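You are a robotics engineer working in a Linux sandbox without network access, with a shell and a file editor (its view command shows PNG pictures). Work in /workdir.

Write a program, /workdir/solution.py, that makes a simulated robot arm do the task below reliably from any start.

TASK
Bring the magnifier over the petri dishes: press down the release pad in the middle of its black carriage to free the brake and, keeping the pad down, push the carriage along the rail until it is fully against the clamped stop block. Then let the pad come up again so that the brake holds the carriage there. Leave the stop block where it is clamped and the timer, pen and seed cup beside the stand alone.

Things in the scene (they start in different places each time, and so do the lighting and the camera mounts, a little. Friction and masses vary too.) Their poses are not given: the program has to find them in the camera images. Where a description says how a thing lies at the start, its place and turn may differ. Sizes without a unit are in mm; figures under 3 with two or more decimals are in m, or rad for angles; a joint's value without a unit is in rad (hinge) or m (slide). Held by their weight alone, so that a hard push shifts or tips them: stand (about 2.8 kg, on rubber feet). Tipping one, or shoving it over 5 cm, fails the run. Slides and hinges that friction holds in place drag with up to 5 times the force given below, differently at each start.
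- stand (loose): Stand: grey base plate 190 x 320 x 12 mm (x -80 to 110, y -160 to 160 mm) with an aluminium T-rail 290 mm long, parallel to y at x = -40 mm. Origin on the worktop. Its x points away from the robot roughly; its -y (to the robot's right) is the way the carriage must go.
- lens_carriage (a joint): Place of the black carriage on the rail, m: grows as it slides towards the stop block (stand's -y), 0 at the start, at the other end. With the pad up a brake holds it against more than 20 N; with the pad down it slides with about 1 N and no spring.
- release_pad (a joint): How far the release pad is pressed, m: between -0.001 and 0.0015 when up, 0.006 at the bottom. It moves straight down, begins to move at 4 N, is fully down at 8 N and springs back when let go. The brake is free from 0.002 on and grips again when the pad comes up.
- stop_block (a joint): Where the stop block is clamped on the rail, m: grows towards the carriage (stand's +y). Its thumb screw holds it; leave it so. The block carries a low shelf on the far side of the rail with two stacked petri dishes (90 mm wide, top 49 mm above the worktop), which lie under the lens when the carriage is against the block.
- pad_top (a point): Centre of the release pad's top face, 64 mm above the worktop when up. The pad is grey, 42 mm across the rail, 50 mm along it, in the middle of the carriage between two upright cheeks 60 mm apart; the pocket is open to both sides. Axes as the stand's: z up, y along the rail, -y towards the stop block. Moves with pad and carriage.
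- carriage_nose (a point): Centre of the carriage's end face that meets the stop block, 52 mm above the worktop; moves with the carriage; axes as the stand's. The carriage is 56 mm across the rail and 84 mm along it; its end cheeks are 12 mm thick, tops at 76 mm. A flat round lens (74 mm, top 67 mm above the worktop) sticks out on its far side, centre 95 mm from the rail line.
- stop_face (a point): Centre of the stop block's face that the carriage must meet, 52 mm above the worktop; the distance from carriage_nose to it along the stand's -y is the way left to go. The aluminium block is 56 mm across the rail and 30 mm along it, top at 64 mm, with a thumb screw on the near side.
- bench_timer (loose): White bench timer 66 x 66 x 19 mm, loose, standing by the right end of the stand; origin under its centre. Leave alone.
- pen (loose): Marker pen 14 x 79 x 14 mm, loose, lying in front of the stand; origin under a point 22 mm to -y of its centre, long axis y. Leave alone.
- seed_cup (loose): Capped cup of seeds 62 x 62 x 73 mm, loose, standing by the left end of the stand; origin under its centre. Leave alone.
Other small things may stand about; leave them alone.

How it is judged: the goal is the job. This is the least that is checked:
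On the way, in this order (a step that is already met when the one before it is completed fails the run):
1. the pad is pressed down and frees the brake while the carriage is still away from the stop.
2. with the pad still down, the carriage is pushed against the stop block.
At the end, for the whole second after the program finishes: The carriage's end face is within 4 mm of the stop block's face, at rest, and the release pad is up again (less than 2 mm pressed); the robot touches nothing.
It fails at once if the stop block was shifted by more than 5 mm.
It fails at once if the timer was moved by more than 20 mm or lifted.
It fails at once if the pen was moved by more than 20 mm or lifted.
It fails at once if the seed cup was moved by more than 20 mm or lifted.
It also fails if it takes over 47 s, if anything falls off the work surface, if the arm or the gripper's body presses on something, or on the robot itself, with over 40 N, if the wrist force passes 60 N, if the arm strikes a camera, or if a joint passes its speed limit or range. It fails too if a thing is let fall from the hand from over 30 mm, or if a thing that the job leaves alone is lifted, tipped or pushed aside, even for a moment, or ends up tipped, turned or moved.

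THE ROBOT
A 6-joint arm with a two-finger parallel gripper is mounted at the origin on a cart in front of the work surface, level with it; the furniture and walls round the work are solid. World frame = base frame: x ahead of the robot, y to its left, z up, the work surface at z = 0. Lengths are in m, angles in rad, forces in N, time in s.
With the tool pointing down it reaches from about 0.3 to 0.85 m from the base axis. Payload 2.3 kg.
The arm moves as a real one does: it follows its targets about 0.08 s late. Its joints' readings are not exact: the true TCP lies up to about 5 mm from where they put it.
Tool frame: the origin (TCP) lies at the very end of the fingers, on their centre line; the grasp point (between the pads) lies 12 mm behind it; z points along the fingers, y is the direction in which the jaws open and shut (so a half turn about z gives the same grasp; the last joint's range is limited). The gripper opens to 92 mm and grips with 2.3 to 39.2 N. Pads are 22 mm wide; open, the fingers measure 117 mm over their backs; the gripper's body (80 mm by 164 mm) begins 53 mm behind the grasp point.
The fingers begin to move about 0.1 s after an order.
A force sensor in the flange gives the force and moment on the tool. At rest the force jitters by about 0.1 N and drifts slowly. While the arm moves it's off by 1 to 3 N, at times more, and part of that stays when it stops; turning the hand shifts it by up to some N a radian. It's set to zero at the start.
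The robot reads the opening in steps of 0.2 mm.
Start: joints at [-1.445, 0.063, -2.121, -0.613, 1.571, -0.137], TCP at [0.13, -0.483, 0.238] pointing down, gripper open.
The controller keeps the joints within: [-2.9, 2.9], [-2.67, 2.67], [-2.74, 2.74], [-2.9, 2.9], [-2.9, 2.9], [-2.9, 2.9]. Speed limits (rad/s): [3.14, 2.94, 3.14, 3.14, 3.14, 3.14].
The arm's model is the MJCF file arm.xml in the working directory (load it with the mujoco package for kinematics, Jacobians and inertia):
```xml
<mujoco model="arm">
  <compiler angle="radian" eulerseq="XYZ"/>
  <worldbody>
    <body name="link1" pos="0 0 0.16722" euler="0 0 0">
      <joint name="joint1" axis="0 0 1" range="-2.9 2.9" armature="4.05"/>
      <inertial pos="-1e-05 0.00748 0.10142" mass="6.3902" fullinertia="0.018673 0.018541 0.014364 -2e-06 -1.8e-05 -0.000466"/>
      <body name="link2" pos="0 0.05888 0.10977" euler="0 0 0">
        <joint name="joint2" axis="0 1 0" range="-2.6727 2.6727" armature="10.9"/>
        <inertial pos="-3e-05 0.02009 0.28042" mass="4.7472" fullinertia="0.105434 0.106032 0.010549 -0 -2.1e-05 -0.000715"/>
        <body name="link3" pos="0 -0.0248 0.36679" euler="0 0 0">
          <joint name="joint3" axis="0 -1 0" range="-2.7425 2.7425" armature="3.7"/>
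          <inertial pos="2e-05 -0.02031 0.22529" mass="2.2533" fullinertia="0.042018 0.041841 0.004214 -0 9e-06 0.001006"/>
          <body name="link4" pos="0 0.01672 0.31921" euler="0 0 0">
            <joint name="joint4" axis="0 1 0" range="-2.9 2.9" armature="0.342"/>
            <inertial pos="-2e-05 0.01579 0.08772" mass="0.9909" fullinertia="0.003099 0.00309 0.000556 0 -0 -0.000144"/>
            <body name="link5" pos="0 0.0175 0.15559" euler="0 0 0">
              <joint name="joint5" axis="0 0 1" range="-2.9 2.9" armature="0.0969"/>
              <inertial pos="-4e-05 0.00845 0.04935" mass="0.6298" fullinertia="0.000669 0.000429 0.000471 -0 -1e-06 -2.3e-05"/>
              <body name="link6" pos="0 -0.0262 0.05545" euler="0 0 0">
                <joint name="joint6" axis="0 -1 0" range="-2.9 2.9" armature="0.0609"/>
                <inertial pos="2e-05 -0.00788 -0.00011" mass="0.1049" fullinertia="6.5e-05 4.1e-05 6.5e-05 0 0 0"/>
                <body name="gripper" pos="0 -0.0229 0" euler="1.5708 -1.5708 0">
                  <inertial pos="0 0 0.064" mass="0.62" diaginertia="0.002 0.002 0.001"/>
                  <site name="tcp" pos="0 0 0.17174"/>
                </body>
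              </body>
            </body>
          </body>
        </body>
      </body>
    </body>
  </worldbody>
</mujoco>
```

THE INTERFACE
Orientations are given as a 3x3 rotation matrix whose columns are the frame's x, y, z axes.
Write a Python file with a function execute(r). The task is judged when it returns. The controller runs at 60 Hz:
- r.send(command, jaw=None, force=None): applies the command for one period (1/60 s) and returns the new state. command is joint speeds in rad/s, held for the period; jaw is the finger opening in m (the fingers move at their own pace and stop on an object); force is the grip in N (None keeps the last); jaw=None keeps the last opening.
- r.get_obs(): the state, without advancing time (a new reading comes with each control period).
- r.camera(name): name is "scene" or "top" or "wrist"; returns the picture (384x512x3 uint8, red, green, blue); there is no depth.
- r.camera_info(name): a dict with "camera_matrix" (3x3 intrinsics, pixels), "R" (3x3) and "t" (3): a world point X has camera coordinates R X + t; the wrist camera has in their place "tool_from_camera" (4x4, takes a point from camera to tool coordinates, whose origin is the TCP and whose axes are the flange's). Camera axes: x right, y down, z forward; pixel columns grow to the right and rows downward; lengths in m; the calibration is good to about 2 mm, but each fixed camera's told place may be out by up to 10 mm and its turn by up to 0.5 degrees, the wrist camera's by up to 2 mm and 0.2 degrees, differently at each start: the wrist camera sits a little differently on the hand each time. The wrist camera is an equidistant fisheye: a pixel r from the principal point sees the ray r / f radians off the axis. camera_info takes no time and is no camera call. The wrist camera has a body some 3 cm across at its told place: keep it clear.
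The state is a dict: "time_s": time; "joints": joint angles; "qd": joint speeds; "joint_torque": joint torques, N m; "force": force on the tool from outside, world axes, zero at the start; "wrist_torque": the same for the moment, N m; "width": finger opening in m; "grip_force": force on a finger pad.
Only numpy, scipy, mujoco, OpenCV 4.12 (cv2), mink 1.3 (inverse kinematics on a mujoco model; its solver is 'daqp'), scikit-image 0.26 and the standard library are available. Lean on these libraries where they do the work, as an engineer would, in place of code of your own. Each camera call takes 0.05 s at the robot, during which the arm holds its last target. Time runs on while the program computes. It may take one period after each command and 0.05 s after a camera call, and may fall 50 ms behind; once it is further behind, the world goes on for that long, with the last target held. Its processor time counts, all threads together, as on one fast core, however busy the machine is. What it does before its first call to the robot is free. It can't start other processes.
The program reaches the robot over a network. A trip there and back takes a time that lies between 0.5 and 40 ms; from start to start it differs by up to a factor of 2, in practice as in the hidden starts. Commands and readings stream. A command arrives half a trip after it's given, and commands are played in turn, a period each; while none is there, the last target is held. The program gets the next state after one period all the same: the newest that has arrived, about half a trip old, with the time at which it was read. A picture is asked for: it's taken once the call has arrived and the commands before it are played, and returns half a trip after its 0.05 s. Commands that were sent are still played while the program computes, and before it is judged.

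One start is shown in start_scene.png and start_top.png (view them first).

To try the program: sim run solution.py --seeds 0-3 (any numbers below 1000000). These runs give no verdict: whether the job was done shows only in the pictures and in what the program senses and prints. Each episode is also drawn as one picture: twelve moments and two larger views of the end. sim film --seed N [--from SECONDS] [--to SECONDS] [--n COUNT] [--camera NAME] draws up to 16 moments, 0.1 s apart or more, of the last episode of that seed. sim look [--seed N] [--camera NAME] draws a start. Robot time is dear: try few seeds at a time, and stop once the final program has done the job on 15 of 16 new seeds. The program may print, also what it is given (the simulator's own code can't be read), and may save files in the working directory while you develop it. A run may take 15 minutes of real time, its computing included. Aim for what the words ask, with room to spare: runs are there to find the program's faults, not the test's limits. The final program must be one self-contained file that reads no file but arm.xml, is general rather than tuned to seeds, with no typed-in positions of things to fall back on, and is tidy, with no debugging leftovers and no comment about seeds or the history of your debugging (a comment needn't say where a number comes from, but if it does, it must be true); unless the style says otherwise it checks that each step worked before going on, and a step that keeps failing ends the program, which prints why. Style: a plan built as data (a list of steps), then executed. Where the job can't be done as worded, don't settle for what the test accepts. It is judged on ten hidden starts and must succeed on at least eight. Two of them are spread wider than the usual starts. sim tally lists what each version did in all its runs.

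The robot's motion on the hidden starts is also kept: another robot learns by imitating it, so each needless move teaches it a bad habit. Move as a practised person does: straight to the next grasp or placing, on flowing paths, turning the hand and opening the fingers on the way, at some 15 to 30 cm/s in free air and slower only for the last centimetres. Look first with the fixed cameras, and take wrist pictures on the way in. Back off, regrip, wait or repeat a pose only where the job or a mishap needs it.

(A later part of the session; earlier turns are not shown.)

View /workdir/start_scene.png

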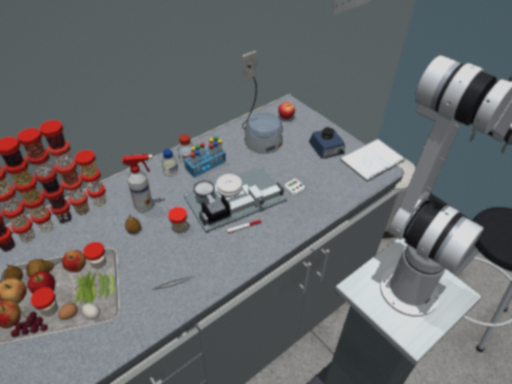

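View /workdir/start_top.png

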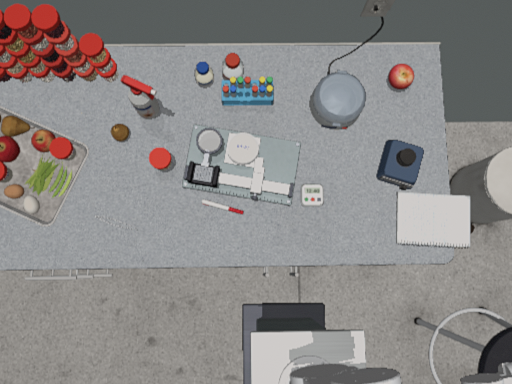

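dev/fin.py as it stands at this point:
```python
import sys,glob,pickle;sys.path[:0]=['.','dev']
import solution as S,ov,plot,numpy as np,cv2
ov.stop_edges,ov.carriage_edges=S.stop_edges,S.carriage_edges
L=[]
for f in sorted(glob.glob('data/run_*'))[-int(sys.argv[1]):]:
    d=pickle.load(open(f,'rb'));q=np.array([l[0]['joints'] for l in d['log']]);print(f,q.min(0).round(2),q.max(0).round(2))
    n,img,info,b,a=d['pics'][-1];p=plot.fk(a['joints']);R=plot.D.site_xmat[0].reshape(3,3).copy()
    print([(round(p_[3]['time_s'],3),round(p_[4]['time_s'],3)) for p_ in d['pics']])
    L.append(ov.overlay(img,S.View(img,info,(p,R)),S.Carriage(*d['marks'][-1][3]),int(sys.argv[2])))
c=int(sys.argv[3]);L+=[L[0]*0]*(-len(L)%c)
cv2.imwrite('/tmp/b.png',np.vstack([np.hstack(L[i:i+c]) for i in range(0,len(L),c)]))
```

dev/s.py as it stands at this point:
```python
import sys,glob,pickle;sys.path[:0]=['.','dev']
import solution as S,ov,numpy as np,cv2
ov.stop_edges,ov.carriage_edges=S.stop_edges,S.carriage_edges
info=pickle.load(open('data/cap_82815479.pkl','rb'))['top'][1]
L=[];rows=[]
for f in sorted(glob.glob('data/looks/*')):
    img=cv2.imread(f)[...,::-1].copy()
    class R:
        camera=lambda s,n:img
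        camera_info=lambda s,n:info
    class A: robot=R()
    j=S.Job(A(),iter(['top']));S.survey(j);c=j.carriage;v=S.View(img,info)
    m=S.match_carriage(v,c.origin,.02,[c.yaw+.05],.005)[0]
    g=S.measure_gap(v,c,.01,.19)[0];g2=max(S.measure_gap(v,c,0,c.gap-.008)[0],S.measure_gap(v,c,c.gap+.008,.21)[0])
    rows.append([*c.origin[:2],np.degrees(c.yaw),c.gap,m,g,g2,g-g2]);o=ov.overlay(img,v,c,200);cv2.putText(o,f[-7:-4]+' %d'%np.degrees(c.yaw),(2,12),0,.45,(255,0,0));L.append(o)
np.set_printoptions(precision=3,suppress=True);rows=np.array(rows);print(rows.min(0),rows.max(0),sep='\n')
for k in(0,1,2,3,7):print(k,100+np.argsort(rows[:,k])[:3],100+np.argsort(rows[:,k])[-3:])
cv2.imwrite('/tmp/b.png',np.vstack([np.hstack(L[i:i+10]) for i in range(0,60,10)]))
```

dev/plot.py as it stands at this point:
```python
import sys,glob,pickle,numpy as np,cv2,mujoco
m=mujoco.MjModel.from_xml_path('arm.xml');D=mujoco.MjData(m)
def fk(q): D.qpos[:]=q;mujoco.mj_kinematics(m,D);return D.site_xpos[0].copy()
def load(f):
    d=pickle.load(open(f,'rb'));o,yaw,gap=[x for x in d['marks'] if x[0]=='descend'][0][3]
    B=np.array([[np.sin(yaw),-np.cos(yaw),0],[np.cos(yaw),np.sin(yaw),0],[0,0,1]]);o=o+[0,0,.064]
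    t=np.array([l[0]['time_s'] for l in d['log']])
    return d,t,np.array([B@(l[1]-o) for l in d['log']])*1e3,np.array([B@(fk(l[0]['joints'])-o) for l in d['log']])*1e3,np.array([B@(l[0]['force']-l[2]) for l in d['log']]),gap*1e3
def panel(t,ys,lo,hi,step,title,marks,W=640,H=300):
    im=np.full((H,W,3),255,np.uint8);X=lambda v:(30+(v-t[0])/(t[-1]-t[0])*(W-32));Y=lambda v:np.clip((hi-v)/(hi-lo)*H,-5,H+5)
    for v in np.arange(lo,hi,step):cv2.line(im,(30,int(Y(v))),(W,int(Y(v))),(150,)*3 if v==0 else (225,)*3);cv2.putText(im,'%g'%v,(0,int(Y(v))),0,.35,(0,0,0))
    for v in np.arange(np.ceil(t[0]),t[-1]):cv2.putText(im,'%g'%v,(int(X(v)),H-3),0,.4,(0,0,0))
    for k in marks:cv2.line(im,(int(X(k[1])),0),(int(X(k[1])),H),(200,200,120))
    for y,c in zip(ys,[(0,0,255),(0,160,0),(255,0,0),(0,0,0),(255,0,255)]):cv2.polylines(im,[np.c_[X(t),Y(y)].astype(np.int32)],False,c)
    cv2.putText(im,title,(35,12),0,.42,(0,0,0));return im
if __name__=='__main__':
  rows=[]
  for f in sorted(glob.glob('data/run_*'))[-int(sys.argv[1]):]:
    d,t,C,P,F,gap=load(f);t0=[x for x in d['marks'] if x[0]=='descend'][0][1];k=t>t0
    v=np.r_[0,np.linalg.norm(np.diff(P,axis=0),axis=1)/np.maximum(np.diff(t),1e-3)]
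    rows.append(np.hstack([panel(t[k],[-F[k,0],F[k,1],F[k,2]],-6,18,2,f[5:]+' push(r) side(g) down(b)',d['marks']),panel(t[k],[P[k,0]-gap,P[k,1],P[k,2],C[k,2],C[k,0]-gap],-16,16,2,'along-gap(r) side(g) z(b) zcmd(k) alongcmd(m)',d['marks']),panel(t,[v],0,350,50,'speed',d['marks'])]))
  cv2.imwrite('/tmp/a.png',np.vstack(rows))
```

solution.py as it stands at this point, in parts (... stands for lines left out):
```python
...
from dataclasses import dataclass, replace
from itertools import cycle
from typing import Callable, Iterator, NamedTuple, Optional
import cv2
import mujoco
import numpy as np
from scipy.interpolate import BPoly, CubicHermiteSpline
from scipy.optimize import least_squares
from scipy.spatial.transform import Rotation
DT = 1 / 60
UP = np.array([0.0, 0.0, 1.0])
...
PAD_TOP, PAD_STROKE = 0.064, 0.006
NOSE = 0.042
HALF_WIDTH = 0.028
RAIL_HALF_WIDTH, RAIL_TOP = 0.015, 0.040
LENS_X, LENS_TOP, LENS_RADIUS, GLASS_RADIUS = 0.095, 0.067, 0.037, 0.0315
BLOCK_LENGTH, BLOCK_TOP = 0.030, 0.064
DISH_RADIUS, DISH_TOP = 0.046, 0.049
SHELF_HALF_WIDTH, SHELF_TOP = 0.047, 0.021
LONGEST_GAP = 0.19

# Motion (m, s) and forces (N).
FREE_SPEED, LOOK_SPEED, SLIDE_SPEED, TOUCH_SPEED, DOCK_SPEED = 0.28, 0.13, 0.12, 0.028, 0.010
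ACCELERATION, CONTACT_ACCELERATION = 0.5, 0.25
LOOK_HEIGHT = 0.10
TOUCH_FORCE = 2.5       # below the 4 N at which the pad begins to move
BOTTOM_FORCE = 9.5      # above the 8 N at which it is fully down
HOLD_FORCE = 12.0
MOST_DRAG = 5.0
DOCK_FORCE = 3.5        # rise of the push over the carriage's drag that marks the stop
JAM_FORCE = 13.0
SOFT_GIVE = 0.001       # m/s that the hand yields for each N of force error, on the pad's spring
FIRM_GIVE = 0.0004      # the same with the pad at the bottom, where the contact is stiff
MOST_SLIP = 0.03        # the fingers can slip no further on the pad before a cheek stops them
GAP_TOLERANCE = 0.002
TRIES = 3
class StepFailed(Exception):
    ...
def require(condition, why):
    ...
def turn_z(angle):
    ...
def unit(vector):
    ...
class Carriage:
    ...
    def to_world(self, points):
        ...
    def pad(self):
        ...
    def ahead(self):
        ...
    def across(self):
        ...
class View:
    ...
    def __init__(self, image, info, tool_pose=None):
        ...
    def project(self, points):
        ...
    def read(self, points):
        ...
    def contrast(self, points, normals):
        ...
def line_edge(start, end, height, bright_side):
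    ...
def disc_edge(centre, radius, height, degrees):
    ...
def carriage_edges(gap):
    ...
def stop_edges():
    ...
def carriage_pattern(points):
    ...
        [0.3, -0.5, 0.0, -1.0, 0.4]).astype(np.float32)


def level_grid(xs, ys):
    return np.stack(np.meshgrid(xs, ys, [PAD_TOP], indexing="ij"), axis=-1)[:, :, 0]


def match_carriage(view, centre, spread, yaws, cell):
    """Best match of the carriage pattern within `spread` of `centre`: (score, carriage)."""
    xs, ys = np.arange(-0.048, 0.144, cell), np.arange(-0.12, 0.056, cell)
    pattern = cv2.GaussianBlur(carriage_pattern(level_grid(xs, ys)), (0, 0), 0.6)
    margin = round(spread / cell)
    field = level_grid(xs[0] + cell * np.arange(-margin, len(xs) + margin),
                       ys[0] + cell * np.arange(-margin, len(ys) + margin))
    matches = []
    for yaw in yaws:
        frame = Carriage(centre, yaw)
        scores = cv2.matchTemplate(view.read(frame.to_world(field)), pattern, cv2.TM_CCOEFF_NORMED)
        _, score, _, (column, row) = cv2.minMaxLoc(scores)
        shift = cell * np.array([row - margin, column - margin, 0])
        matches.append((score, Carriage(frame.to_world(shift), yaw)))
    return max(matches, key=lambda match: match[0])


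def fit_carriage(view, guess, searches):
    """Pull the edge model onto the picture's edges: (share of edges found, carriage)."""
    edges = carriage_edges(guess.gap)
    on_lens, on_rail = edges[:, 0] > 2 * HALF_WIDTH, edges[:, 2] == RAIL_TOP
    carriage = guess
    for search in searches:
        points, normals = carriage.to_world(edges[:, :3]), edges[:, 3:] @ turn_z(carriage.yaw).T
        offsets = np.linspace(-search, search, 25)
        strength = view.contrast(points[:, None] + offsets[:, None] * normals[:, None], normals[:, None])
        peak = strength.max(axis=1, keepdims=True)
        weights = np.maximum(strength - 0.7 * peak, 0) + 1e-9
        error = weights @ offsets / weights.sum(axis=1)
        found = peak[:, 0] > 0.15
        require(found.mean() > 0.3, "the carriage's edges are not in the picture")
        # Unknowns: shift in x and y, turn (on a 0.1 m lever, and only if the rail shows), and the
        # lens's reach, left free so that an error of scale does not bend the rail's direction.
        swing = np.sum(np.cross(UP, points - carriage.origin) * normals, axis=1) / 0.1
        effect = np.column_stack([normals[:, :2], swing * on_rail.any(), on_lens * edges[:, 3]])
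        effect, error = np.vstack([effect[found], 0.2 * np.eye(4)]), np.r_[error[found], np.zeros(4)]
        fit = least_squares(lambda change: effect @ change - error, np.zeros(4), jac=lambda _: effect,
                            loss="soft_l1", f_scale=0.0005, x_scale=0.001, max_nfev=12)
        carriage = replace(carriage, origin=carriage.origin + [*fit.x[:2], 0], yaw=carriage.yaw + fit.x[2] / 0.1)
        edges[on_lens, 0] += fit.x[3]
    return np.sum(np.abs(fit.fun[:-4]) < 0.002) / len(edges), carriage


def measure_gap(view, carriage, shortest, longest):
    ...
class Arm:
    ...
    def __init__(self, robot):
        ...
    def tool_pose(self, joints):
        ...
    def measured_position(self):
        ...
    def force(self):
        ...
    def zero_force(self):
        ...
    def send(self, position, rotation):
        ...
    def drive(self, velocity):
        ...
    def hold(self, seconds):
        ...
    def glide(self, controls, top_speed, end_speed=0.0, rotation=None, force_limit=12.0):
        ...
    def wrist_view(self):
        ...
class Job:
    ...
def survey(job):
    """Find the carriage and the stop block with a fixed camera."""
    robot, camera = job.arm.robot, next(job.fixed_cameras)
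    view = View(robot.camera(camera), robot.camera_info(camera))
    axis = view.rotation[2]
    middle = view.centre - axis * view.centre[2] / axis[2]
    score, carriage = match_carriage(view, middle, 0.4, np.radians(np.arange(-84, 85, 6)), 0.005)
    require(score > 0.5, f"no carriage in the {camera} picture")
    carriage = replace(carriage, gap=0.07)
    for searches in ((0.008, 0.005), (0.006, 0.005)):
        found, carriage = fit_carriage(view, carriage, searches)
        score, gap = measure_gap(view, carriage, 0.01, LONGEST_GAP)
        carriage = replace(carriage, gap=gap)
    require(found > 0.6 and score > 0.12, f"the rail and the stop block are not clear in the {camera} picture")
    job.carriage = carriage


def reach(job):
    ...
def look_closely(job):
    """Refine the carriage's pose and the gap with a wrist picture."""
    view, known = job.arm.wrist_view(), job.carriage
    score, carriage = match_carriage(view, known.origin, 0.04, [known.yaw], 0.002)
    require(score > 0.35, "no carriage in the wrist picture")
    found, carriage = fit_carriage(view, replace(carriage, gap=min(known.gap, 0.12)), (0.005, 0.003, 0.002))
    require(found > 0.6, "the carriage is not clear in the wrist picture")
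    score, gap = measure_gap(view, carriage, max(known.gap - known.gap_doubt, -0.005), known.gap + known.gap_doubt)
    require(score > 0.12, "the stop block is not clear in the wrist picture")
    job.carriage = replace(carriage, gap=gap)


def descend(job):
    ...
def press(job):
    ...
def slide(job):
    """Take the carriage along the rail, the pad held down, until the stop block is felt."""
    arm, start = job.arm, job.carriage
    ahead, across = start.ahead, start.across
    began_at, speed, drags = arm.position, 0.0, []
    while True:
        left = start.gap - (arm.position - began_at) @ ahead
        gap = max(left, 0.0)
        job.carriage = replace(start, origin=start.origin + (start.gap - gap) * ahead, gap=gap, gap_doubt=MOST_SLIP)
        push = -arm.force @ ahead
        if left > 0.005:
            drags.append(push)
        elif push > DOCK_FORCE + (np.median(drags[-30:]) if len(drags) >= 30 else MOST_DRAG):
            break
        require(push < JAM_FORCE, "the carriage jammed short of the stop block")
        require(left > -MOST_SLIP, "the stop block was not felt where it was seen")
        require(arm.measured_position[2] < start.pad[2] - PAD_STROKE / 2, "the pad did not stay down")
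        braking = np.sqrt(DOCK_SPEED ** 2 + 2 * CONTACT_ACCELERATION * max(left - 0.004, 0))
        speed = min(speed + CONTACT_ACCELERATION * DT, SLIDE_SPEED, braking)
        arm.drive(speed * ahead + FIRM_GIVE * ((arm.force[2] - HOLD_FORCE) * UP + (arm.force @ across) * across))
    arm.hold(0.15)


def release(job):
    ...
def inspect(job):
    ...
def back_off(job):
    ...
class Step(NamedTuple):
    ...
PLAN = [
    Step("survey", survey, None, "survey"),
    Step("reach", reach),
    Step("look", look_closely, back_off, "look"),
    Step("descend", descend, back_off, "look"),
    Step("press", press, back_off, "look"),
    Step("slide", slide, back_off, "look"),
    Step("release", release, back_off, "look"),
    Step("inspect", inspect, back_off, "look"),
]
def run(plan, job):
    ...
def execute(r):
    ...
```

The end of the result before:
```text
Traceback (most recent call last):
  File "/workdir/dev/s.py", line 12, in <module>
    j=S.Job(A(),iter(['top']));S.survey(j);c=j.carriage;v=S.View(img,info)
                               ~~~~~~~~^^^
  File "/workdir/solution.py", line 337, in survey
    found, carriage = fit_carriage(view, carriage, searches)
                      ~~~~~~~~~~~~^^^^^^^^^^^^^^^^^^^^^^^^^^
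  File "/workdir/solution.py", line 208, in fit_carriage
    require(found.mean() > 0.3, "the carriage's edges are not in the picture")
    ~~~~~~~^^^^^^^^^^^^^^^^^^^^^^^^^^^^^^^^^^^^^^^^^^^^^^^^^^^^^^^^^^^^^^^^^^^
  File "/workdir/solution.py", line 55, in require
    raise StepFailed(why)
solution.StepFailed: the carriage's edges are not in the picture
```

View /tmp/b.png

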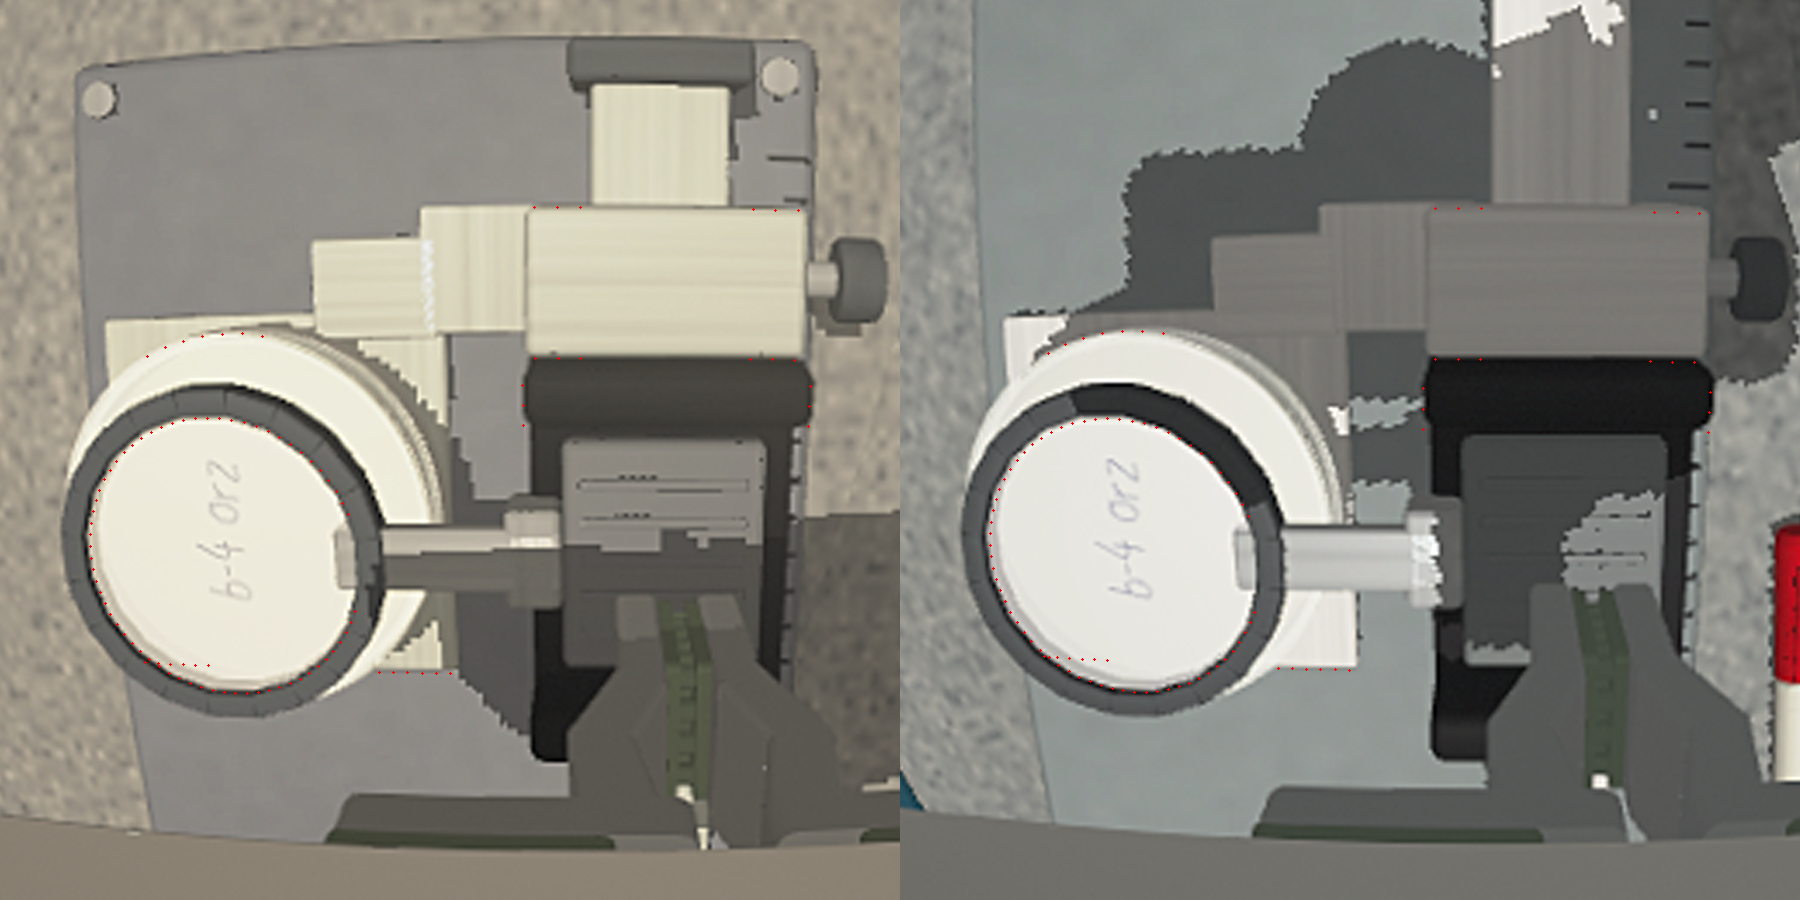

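```bash
cd /workdir; cat > dev/s2.py <<'E'
import sys,glob,pickle;sys.path[:0]=['.','dev']
import solution as S,numpy as np,cv2
info=pickle.load(open('data/cap_82815479.pkl','rb'))['top'][1]
L=[]
for f in sorted(glob.glob('data/looks/*')):
    img=cv2.imread(f)[...,::-1].copy()
    class R:
        camera=lambda s,n:img
        camera_info=lambda s,n:info
    class A: robot=R()
    j=S.Job(A(),iter(['top']))
    try:S.survey(j)
    except S.StepFailed as e:
        v=S.View(img,info);print(f,e,S.match_carriage(v,np.array([.54,.18,0]),.4,np.radians(np.arange(-84,85,6)),.005))
        L.append(cv2.resize(img[80:280,140:400,::-1],None,fx=3,fy=3,interpolation=cv2.INTER_CUBIC))
L=L[:6];L+=[L[0]*0]*(len(L)%2)
cv2.imwrite('/tmp/b.png',np.vstack([np.hstack(L[i:i+2]) for i in range(0,len(L),2)]))
E
python dev/s2.py
```

View /tmp/b.png

```text
data/looks/146.png the carriage's edges are not in the picture (0.5965196490287781, Carriage(origin=array([0.205, 0.   , 0.   ]), yaw=np.float64(0.0), gap=0.0, gap_doubt=0.01))
```

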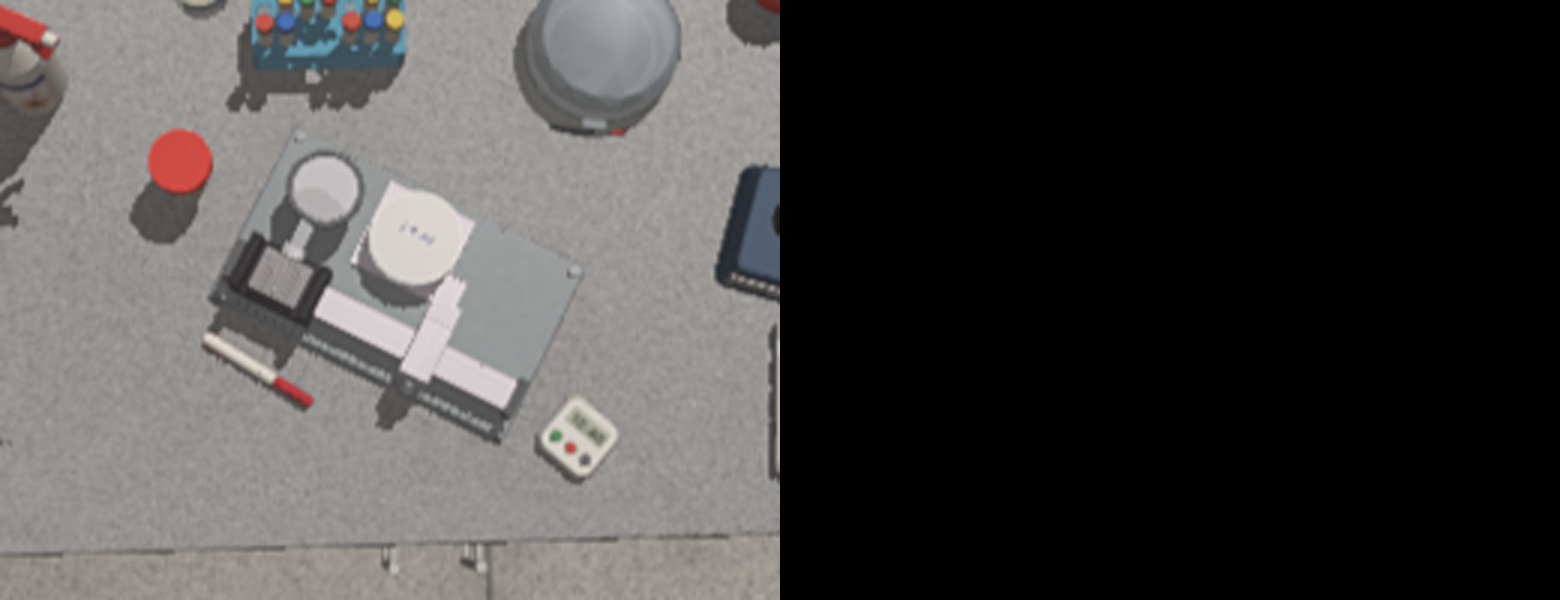

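```bash
cd /workdir; python - <<'E'
s=open('solution.py').read()
def rep(a,b):
    global s
    assert s.count(a)==1,a
    s=s.replace(a,b)
a=s.index("def match_carriage");b=s.index("def fit_carriage")
s=s[:a]+'''def match_carriage(view, centre, spread, yaws, cell):
    """For each yaw, the carriage pattern's best match near `centre` and in reach: (score, carriage), best first."""
    xs, ys = np.arange(-0.048, 0.144, cell), np.arange(-0.12, 0.056, cell)
    pattern = cv2.GaussianBlur(carriage_pattern(level_grid(xs, ys)), (0, 0), 0.6)
    margin = round(spread / cell)
    field = level_grid(xs[0] + cell * np.arange(-margin, len(xs) + margin),
                       ys[0] + cell * np.arange(-margin, len(ys) + margin))
    steps = cell * np.arange(-margin, margin + 1)
    shifts = level_grid(steps, steps) * [1, 1, 0]
    matches = []
    for yaw in yaws:
        frame = Carriage(centre, yaw)
        scores = cv2.matchTemplate(view.read(frame.to_world(field)), pattern, cv2.TM_CCOEFF_NORMED)
        origins = frame.to_world(shifts)
        radius = np.hypot(origins[..., 0], origins[..., 1])
        in_reach = (radius > REACH[0]) & (radius < REACH[1])
        _, score, _, (column, row) = cv2.minMaxLoc(scores, in_reach.astype(np.uint8))
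        matches.append((score, Carriage(origins[row, column], yaw)))
    return sorted(matches, key=lambda match: -match[0])


'''+s[b:]
rep("LOOK_HEIGHT = 0.10\n","REACH = (0.3, 0.85)\nLOOK_HEIGHT = 0.10\n")
rep('''        require(found.mean() > 0.3, "the carriage's edges are not in the picture")
''','')
rep('''    score, carriage = match_carriage(view, middle, 0.4, np.radians(np.arange(-84, 85, 6)), 0.005)
    require(score > 0.5, f"no carriage in the {camera} picture")
    carriage = replace(carriage, gap=0.07)
    for searches in ((0.008, 0.005), (0.006, 0.005)):
        found, carriage = fit_carriage(view, carriage, searches)
        score, gap = measure_gap(view, carriage, 0.01, LONGEST_GAP)
        carriage = replace(carriage, gap=gap)
    require(found > 0.6 and score > 0.12, f"the rail and the stop block are not clear in the {camera} picture")
''','''    matches = match_carriage(view, middle, 0.4, np.radians(np.arange(-84, 85, 6)), 0.005)
    fits = [fit_carriage(view, replace(match, gap=0.07), (0.008, 0.005)) for _, match in matches[:6]]
    _, carriage = max(fits, key=lambda fit: fit[0])
    _, gap = measure_gap(view, carriage, 0.01, LONGEST_GAP)
    found, carriage = fit_carriage(view, replace(carriage, gap=gap), (0.006, 0.005))
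    require(found > 0.65, f"no carriage in the {camera} picture")
    score, gap = measure_gap(view, carriage, 0.01, LONGEST_GAP)
    require(score > 0.12, f"the stop block is not clear in the {camera} picture")
''')
rep("    job.carriage = carriage\n","    job.carriage = replace(carriage, gap=gap)\n")
rep('''    score, carriage = match_carriage(view, known.origin, 0.04, [known.yaw], 0.002)
    require(score > 0.35, "no carriage in the wrist picture")
''','''    _, carriage = match_carriage(view, known.origin, 0.04, [known.yaw], 0.002)[0]
''')
rep('"the carriage is not clear in the wrist picture"','"no carriage in the wrist picture"')
open('solution.py','w').write(s)
E
sed -i 's/m=S.match_carriage(v,c.origin,.02,\[c.yaw+.05\],.005)\[0\]/m=S.fit_carriage(v,c,(.005,))[0]/' dev/s.py; time python dev/s.py
```

View /tmp/b.png

```text
[  0.404   0.117 -37.337   0.089   0.95    0.356   0.068   0.206]
[ 0.617  0.397 36.335  0.174  1.     0.73   0.247  0.633]
0 [103 115 129] [128 122 125]
1 [107 127 131] [155 138 141]
2 [125 157 146] [115 129 111]
3 [159 100 139] [112 128 115]
7 [114 113 117] [121 157 139]

real	0m15.720s
user	0m13.465s
sys	0m2.894s
```

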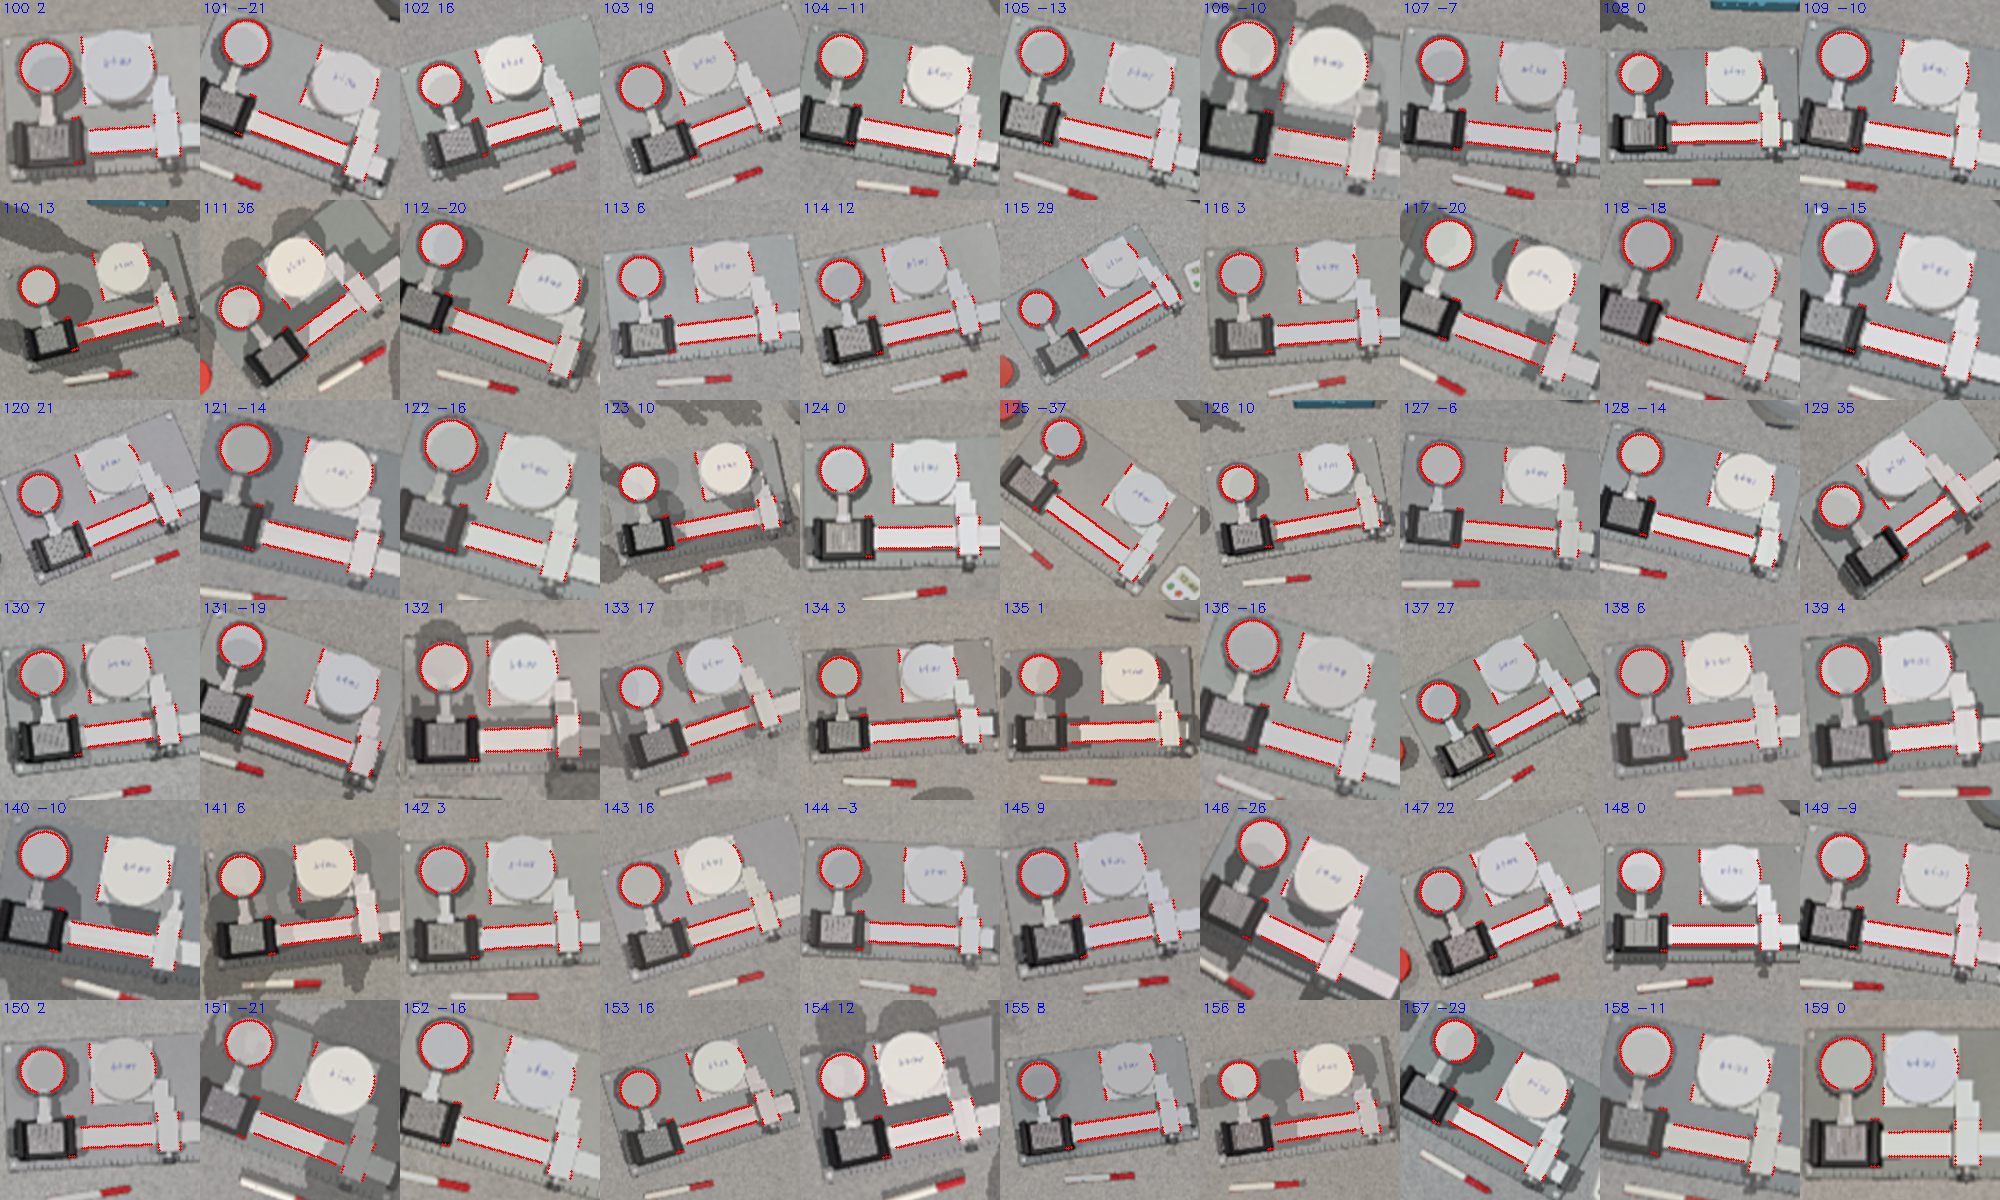

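```bash
cd /workdir; cat solution.py dev/tail.py > dev/logged.py; for s in 125 111 115 141 151; do sim run dev/logged.py --seeds $s | grep -v drawn; done; python dev/plot.py 5; python dev/fin.py 5 400 5
```

View /tmp/a.png

View /tmp/b.png

```text
seed 125: ran (11.15 s, 0.09 s of it while the program computed)
  peaks (forces smoothed over 0.04 s; joint_speed as a share of its limit): {'wrist_N': 13.12, 'joint_speed': 0.35}
  printed:
    survey t=0.00 [0.6018 0.2152] yaw -35.53 gap 164.5
    look_closely t=3.63 [0.6129 0.2203] yaw -36.46 gap 166.5
    inspect t=9.85 [0.5149 0.0855] yaw -36.46 gap -0.5
    Done: the carriage is against the stop block (gap seen: -0.5 mm).
    /workdir/data/run_006_80260936.pkl
1 run
seed 111: ran (10.29 s, 0.1 s of it while the program computed)
  peaks (forces smoothed over 0.04 s; joint_speed as a share of its limit): {'wrist_N': 18.88, 'joint_speed': 0.23}
  printed:
    survey t=0.00 [0.4456 0.2303] yaw 35.57 gap 106.5
    look_closely t=3.46 [0.4464 0.2437] yaw 35.56 gap 109.5
    inspect t=8.99 [0.5091 0.1542] yaw 35.56 gap -0.0
    Done: the carriage is against the stop block (gap seen: -0.0 mm).
    /workdir/data/run_007_88933563.pkl
1 run
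seed 115: ran (10.82 s, 0.12 s of it while the program computed)
  peaks (forces smoothed over 0.04 s; joint_speed as a share of its limit): {'wrist_N': 18.58, 'joint_speed': 0.24}
  printed:
    survey t=0.00 [0.423  0.1841] yaw 30.31 gap 173.0
    look_closely t=3.30 [0.4312 0.1866] yaw 30.02 gap 173.0
    inspect t=9.52 [0.5182 0.0352] yaw 30.02 gap -1.0
    Done: the carriage is against the stop block (gap seen: -1.0 mm).
    /workdir/data/run_008_79339718.pkl
1 run
seed 141: ran (10.98 s, 0.12 s of it while the program computed)
  peaks (forces smoothed over 0.04 s; joint_speed as a share of its limit): {'wrist_N': 13.03, 'joint_speed': 0.26}
  printed:
    survey t=0.00 [0.443  0.3681] yaw 7.17 gap 127.0
    look_closely t=3.92 [0.4504 0.3799] yaw 6.82 gap 130.0
    inspect t=9.68 [0.4656 0.2514] yaw 6.82 gap 0.5
    Done: the carriage is against the stop block (gap seen: 0.5 mm).
    /workdir/data/run_009_79984428.pkl
1 run
seed 151: ran (10.51 s, 0.13 s of it while the program computed)
  peaks (forces smoothed over 0.04 s; joint_speed as a share of its limit): {'wrist_N': 12.44, 'joint_speed': 0.32}
  printed:
    survey t=0.00 [0.5247 0.1509] yaw -20.49 gap 133.5
    look_closely t=3.33 [0.5347 0.1488] yaw -21.24 gap 135.0
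    inspect t=9.21 [0.4859 0.023 ] yaw -21.24 gap -0.5
    Done: the carriage is against the stop block (gap seen: -0.5 mm).
    /workdir/data/run_010_90023445.pkl
1 run
data/run_006_80260936.pkl [-1.45 -0.18 -2.34 -1.26  1.57 -0.14] [ 0.24  0.76 -1.76 -0.6   1.57  2.43]
[(0.0, 0.05), (3.575, 3.633), (9.8, 9.85)]
data/run_007_88933563.pkl [-1.45 -0.28 -2.43 -1.28  1.57 -0.14] [ 0.37  0.6  -2.12 -0.58  1.57  1.32]
[(0.0, 0.05), (3.4, 3.458), (8.942, 8.992)]
data/run_008_79339718.pkl [-1.45 -0.29 -2.46 -1.37  1.57 -0.14] [ 0.26  0.58 -2.12 -0.58  1.57  1.3 ]
[(0.0, 0.05), (3.242, 3.3), (9.467, 9.517)]
data/run_009_79984428.pkl [-1.45 -0.33 -2.45 -1.24  1.57 -0.14] [ 0.58  0.67 -1.99 -0.55  1.57  2.03]
[(0.0, 0.05), (3.875, 3.925), (9.625, 9.683)]
data/run_010_90023445.pkl [-1.45 -0.18 -2.35 -1.33  1.57 -0.14] [ 0.15  0.62 -2.11 -0.6   1.57  2.08]
[(0.0, 0.05), (3.283, 3.333), (9.15, 9.208)]
```

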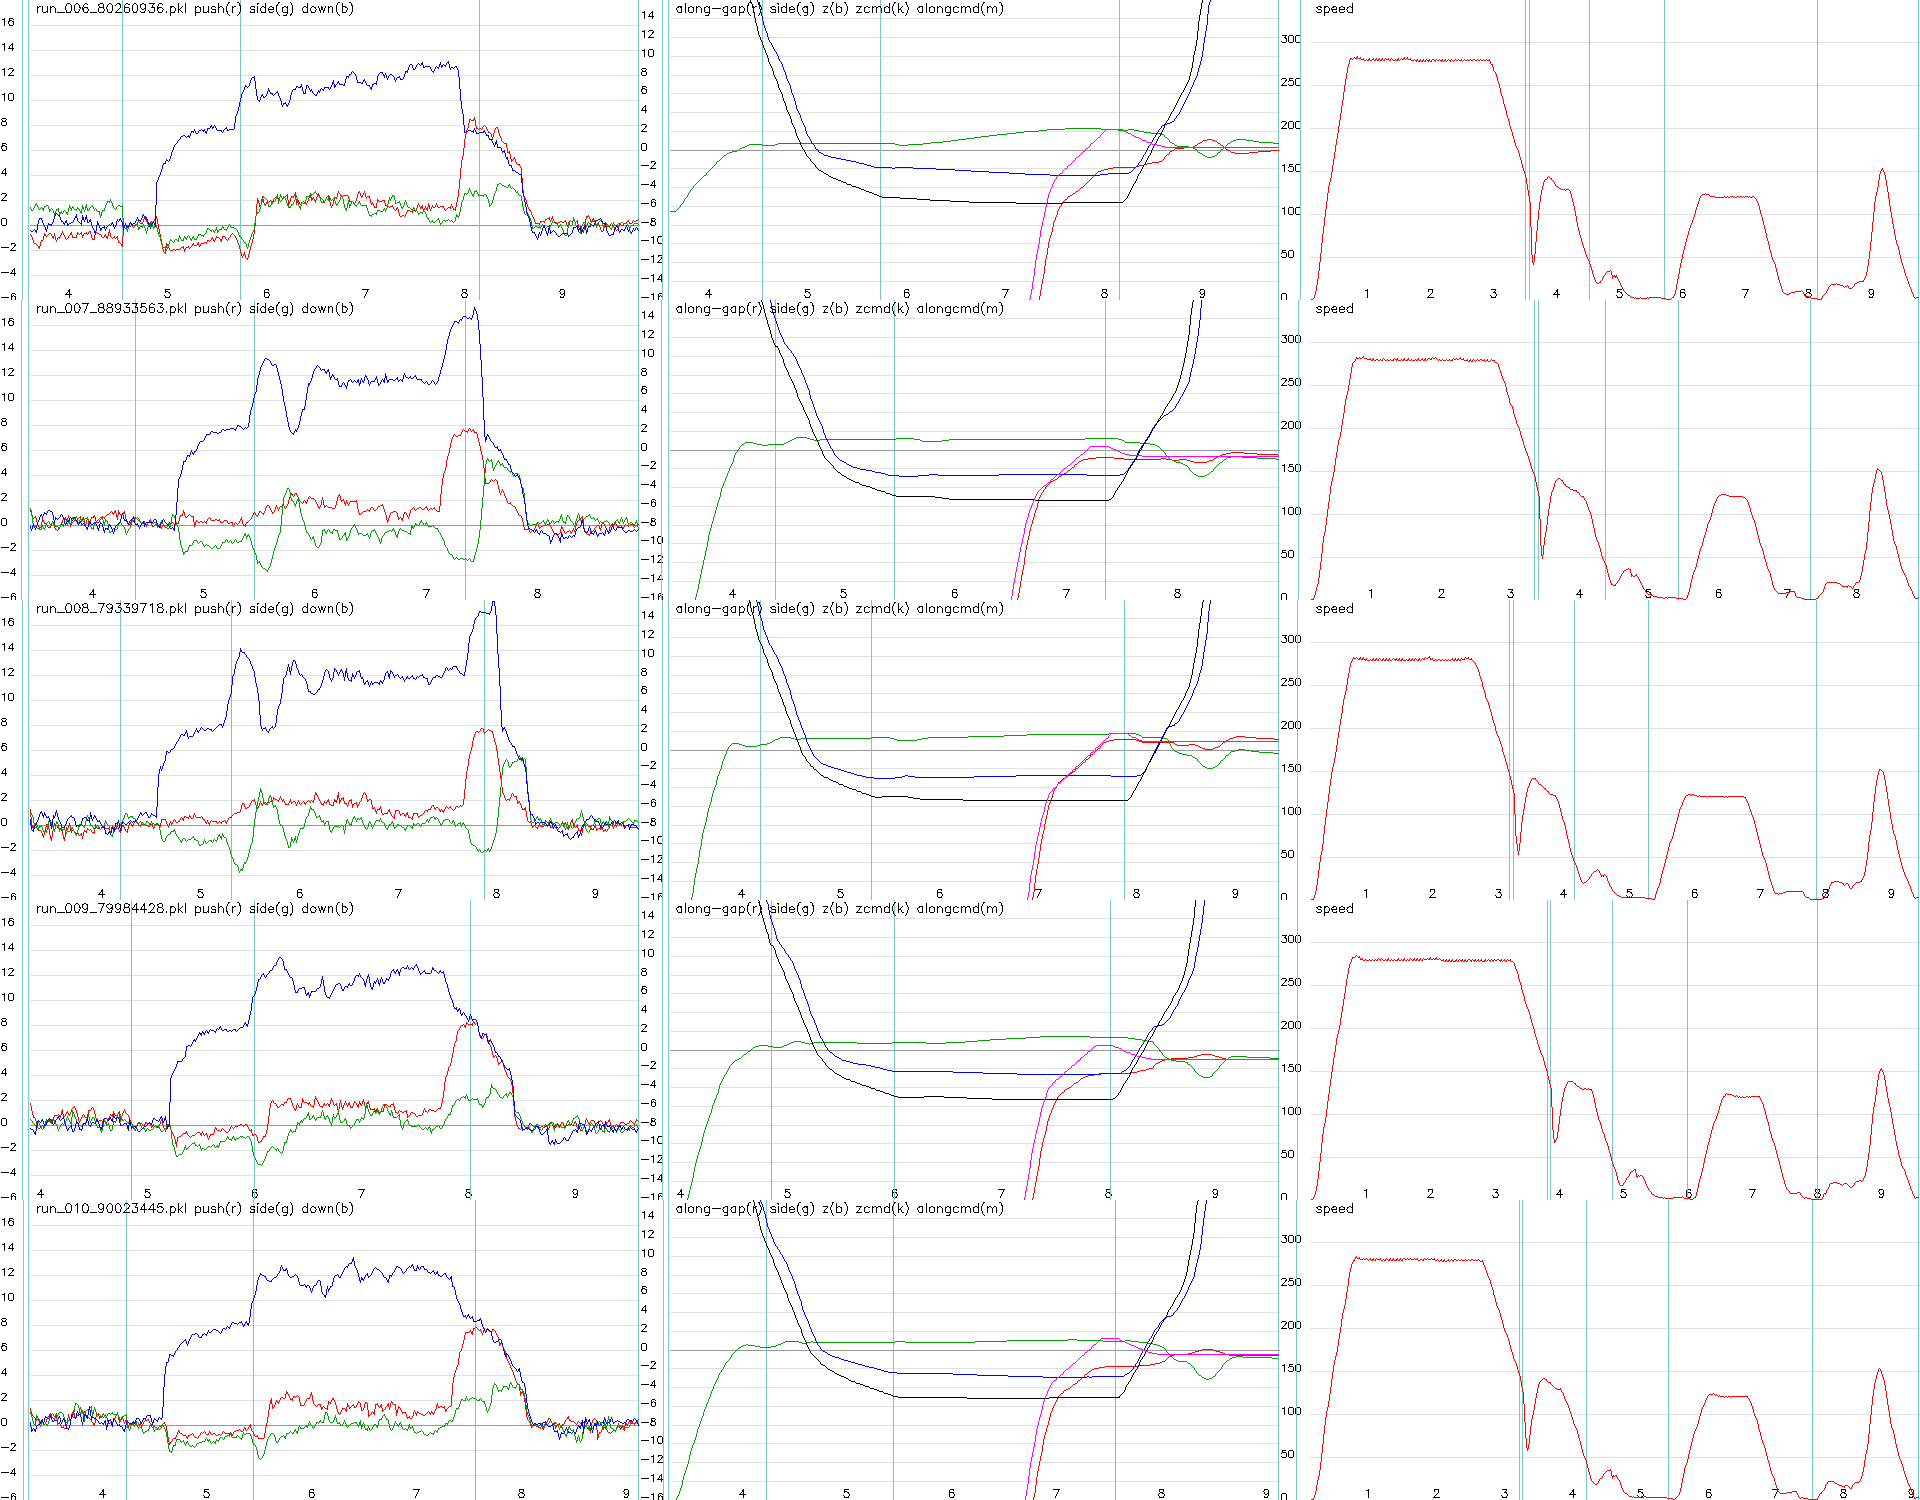

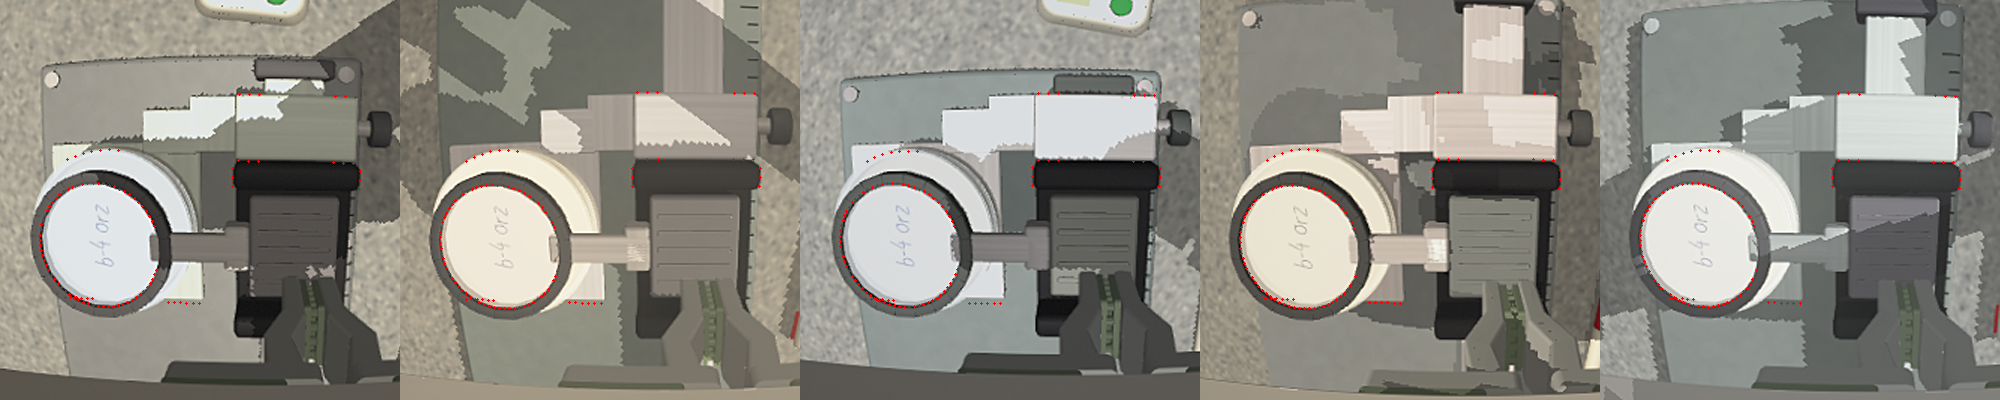

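```bash
cd /workdir; sed -i 's/if left > 0.005:/if left > 0.008:/; s/max(left - 0.004, 0)/max(left - 0.006, 0)/' solution.py
cat > dev/m.py <<'E'
import sys,glob,pickle;sys.path[:0]=['.','dev']
import solution as S,plot,numpy as np
from dataclasses import replace
for f in sorted(glob.glob('data/run_*')):
    d=pickle.load(open(f,'rb'));out=[]
    for pic,mk in((d['pics'][1],[m for m in d['marks'] if m[0]=='look_closely'][0]),(d['pics'][-1],d['marks'][-1])):
        n,img,info,b,a=pic;p=plot.fk(b['joints']);v=S.View(img,info,(p,plot.D.site_xmat[0].reshape(3,3).copy()));c=S.Carriage(*mk[3])
        q,w=S.fit_carriage(v,replace(c,gap=min(c.gap,.12)),(.005,.003,.002));out+=[q,S.measure_gap(v,w,c.gap-.01,c.gap+.01)[0]]
    print(f,np.round(out,2))
E
python dev/m.py
(cat solution.py; cat <<'E'

_slide=slide;_n=[0]
def slide(job):
    _n[0]+=1
    if _n[0]>1: return _slide(job)
    arm,c=job.arm,job.carriage;p=arm.position
    while (arm.position-p)@c.ahead<c.gap-.009: arm.drive(.05*c.ahead+FIRM_GIVE*(arm.force[2]-HOLD_FORCE)*UP)
    arm.hold(.2);job.carriage=replace(c,origin=c.origin+c.gap*c.ahead,gap=0.,gap_doubt=MOST_SLIP)
PLAN=[s._replace(action=slide) if s.name=='slide' else s for s in PLAN]
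E
cat dev/tail.py) > dev/fault.py; sim run dev/fault.py --seeds 146; python dev/plot.py 1
```

View /tmp/a.png

```text
data/run_000_82848301.pkl [1.   0.43 1.   0.51]
data/run_001_83326864.pkl [1.   0.59 1.   0.6 ]
data/run_002_78322017.pkl [1.   0.54 1.   0.37]
data/run_003_82401495.pkl [0.96 0.5  1.   0.5 ]
data/run_004_82815479.pkl [1.   0.3  1.   0.44]
data/run_005_78224302.pkl [1.   0.33 1.   0.4 ]
data/run_006_80260936.pkl [1.   0.37 1.   0.48]
data/run_007_88933563.pkl [1.   0.69 1.   0.48]
data/run_008_79339718.pkl [1.   0.26 1.   0.43]
data/run_009_79984428.pkl [1.   0.7  1.   0.55]
data/run_010_90023445.pkl [1.   0.52 1.   0.47]
seed 146: ran (16.82 s, 0.12 s of it while the program computed)
  peaks (forces smoothed over 0.04 s; joint_speed as a share of its limit): {'wrist_N': 12.62, 'joint_speed': 0.33}
  printed:
    survey t=0.00 [0.5826 0.2174] yaw -26.81 gap 95.5
    look_closely t=3.62 [0.5871 0.2171] yaw -28.38 gap 97.0
    inspect t=9.31 [0.544 0.137] yaw -28.38 gap 7.5
    Step 'inspect' failed: a gap of 7.5 mm is left.
    look_closely t=10.29 [0.544  0.1371] yaw -28.38 gap 7.5
    inspect t=15.53 [0.5402 0.1297] yaw -28.38 gap -1.0
    Done: the carriage is against the stop block (gap seen: -1.0 mm).
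    /workdir/data/run_011_79420311.pkl
seed 146 drawn, picture: /workdir/pics/film_22_146.png
1 run
```

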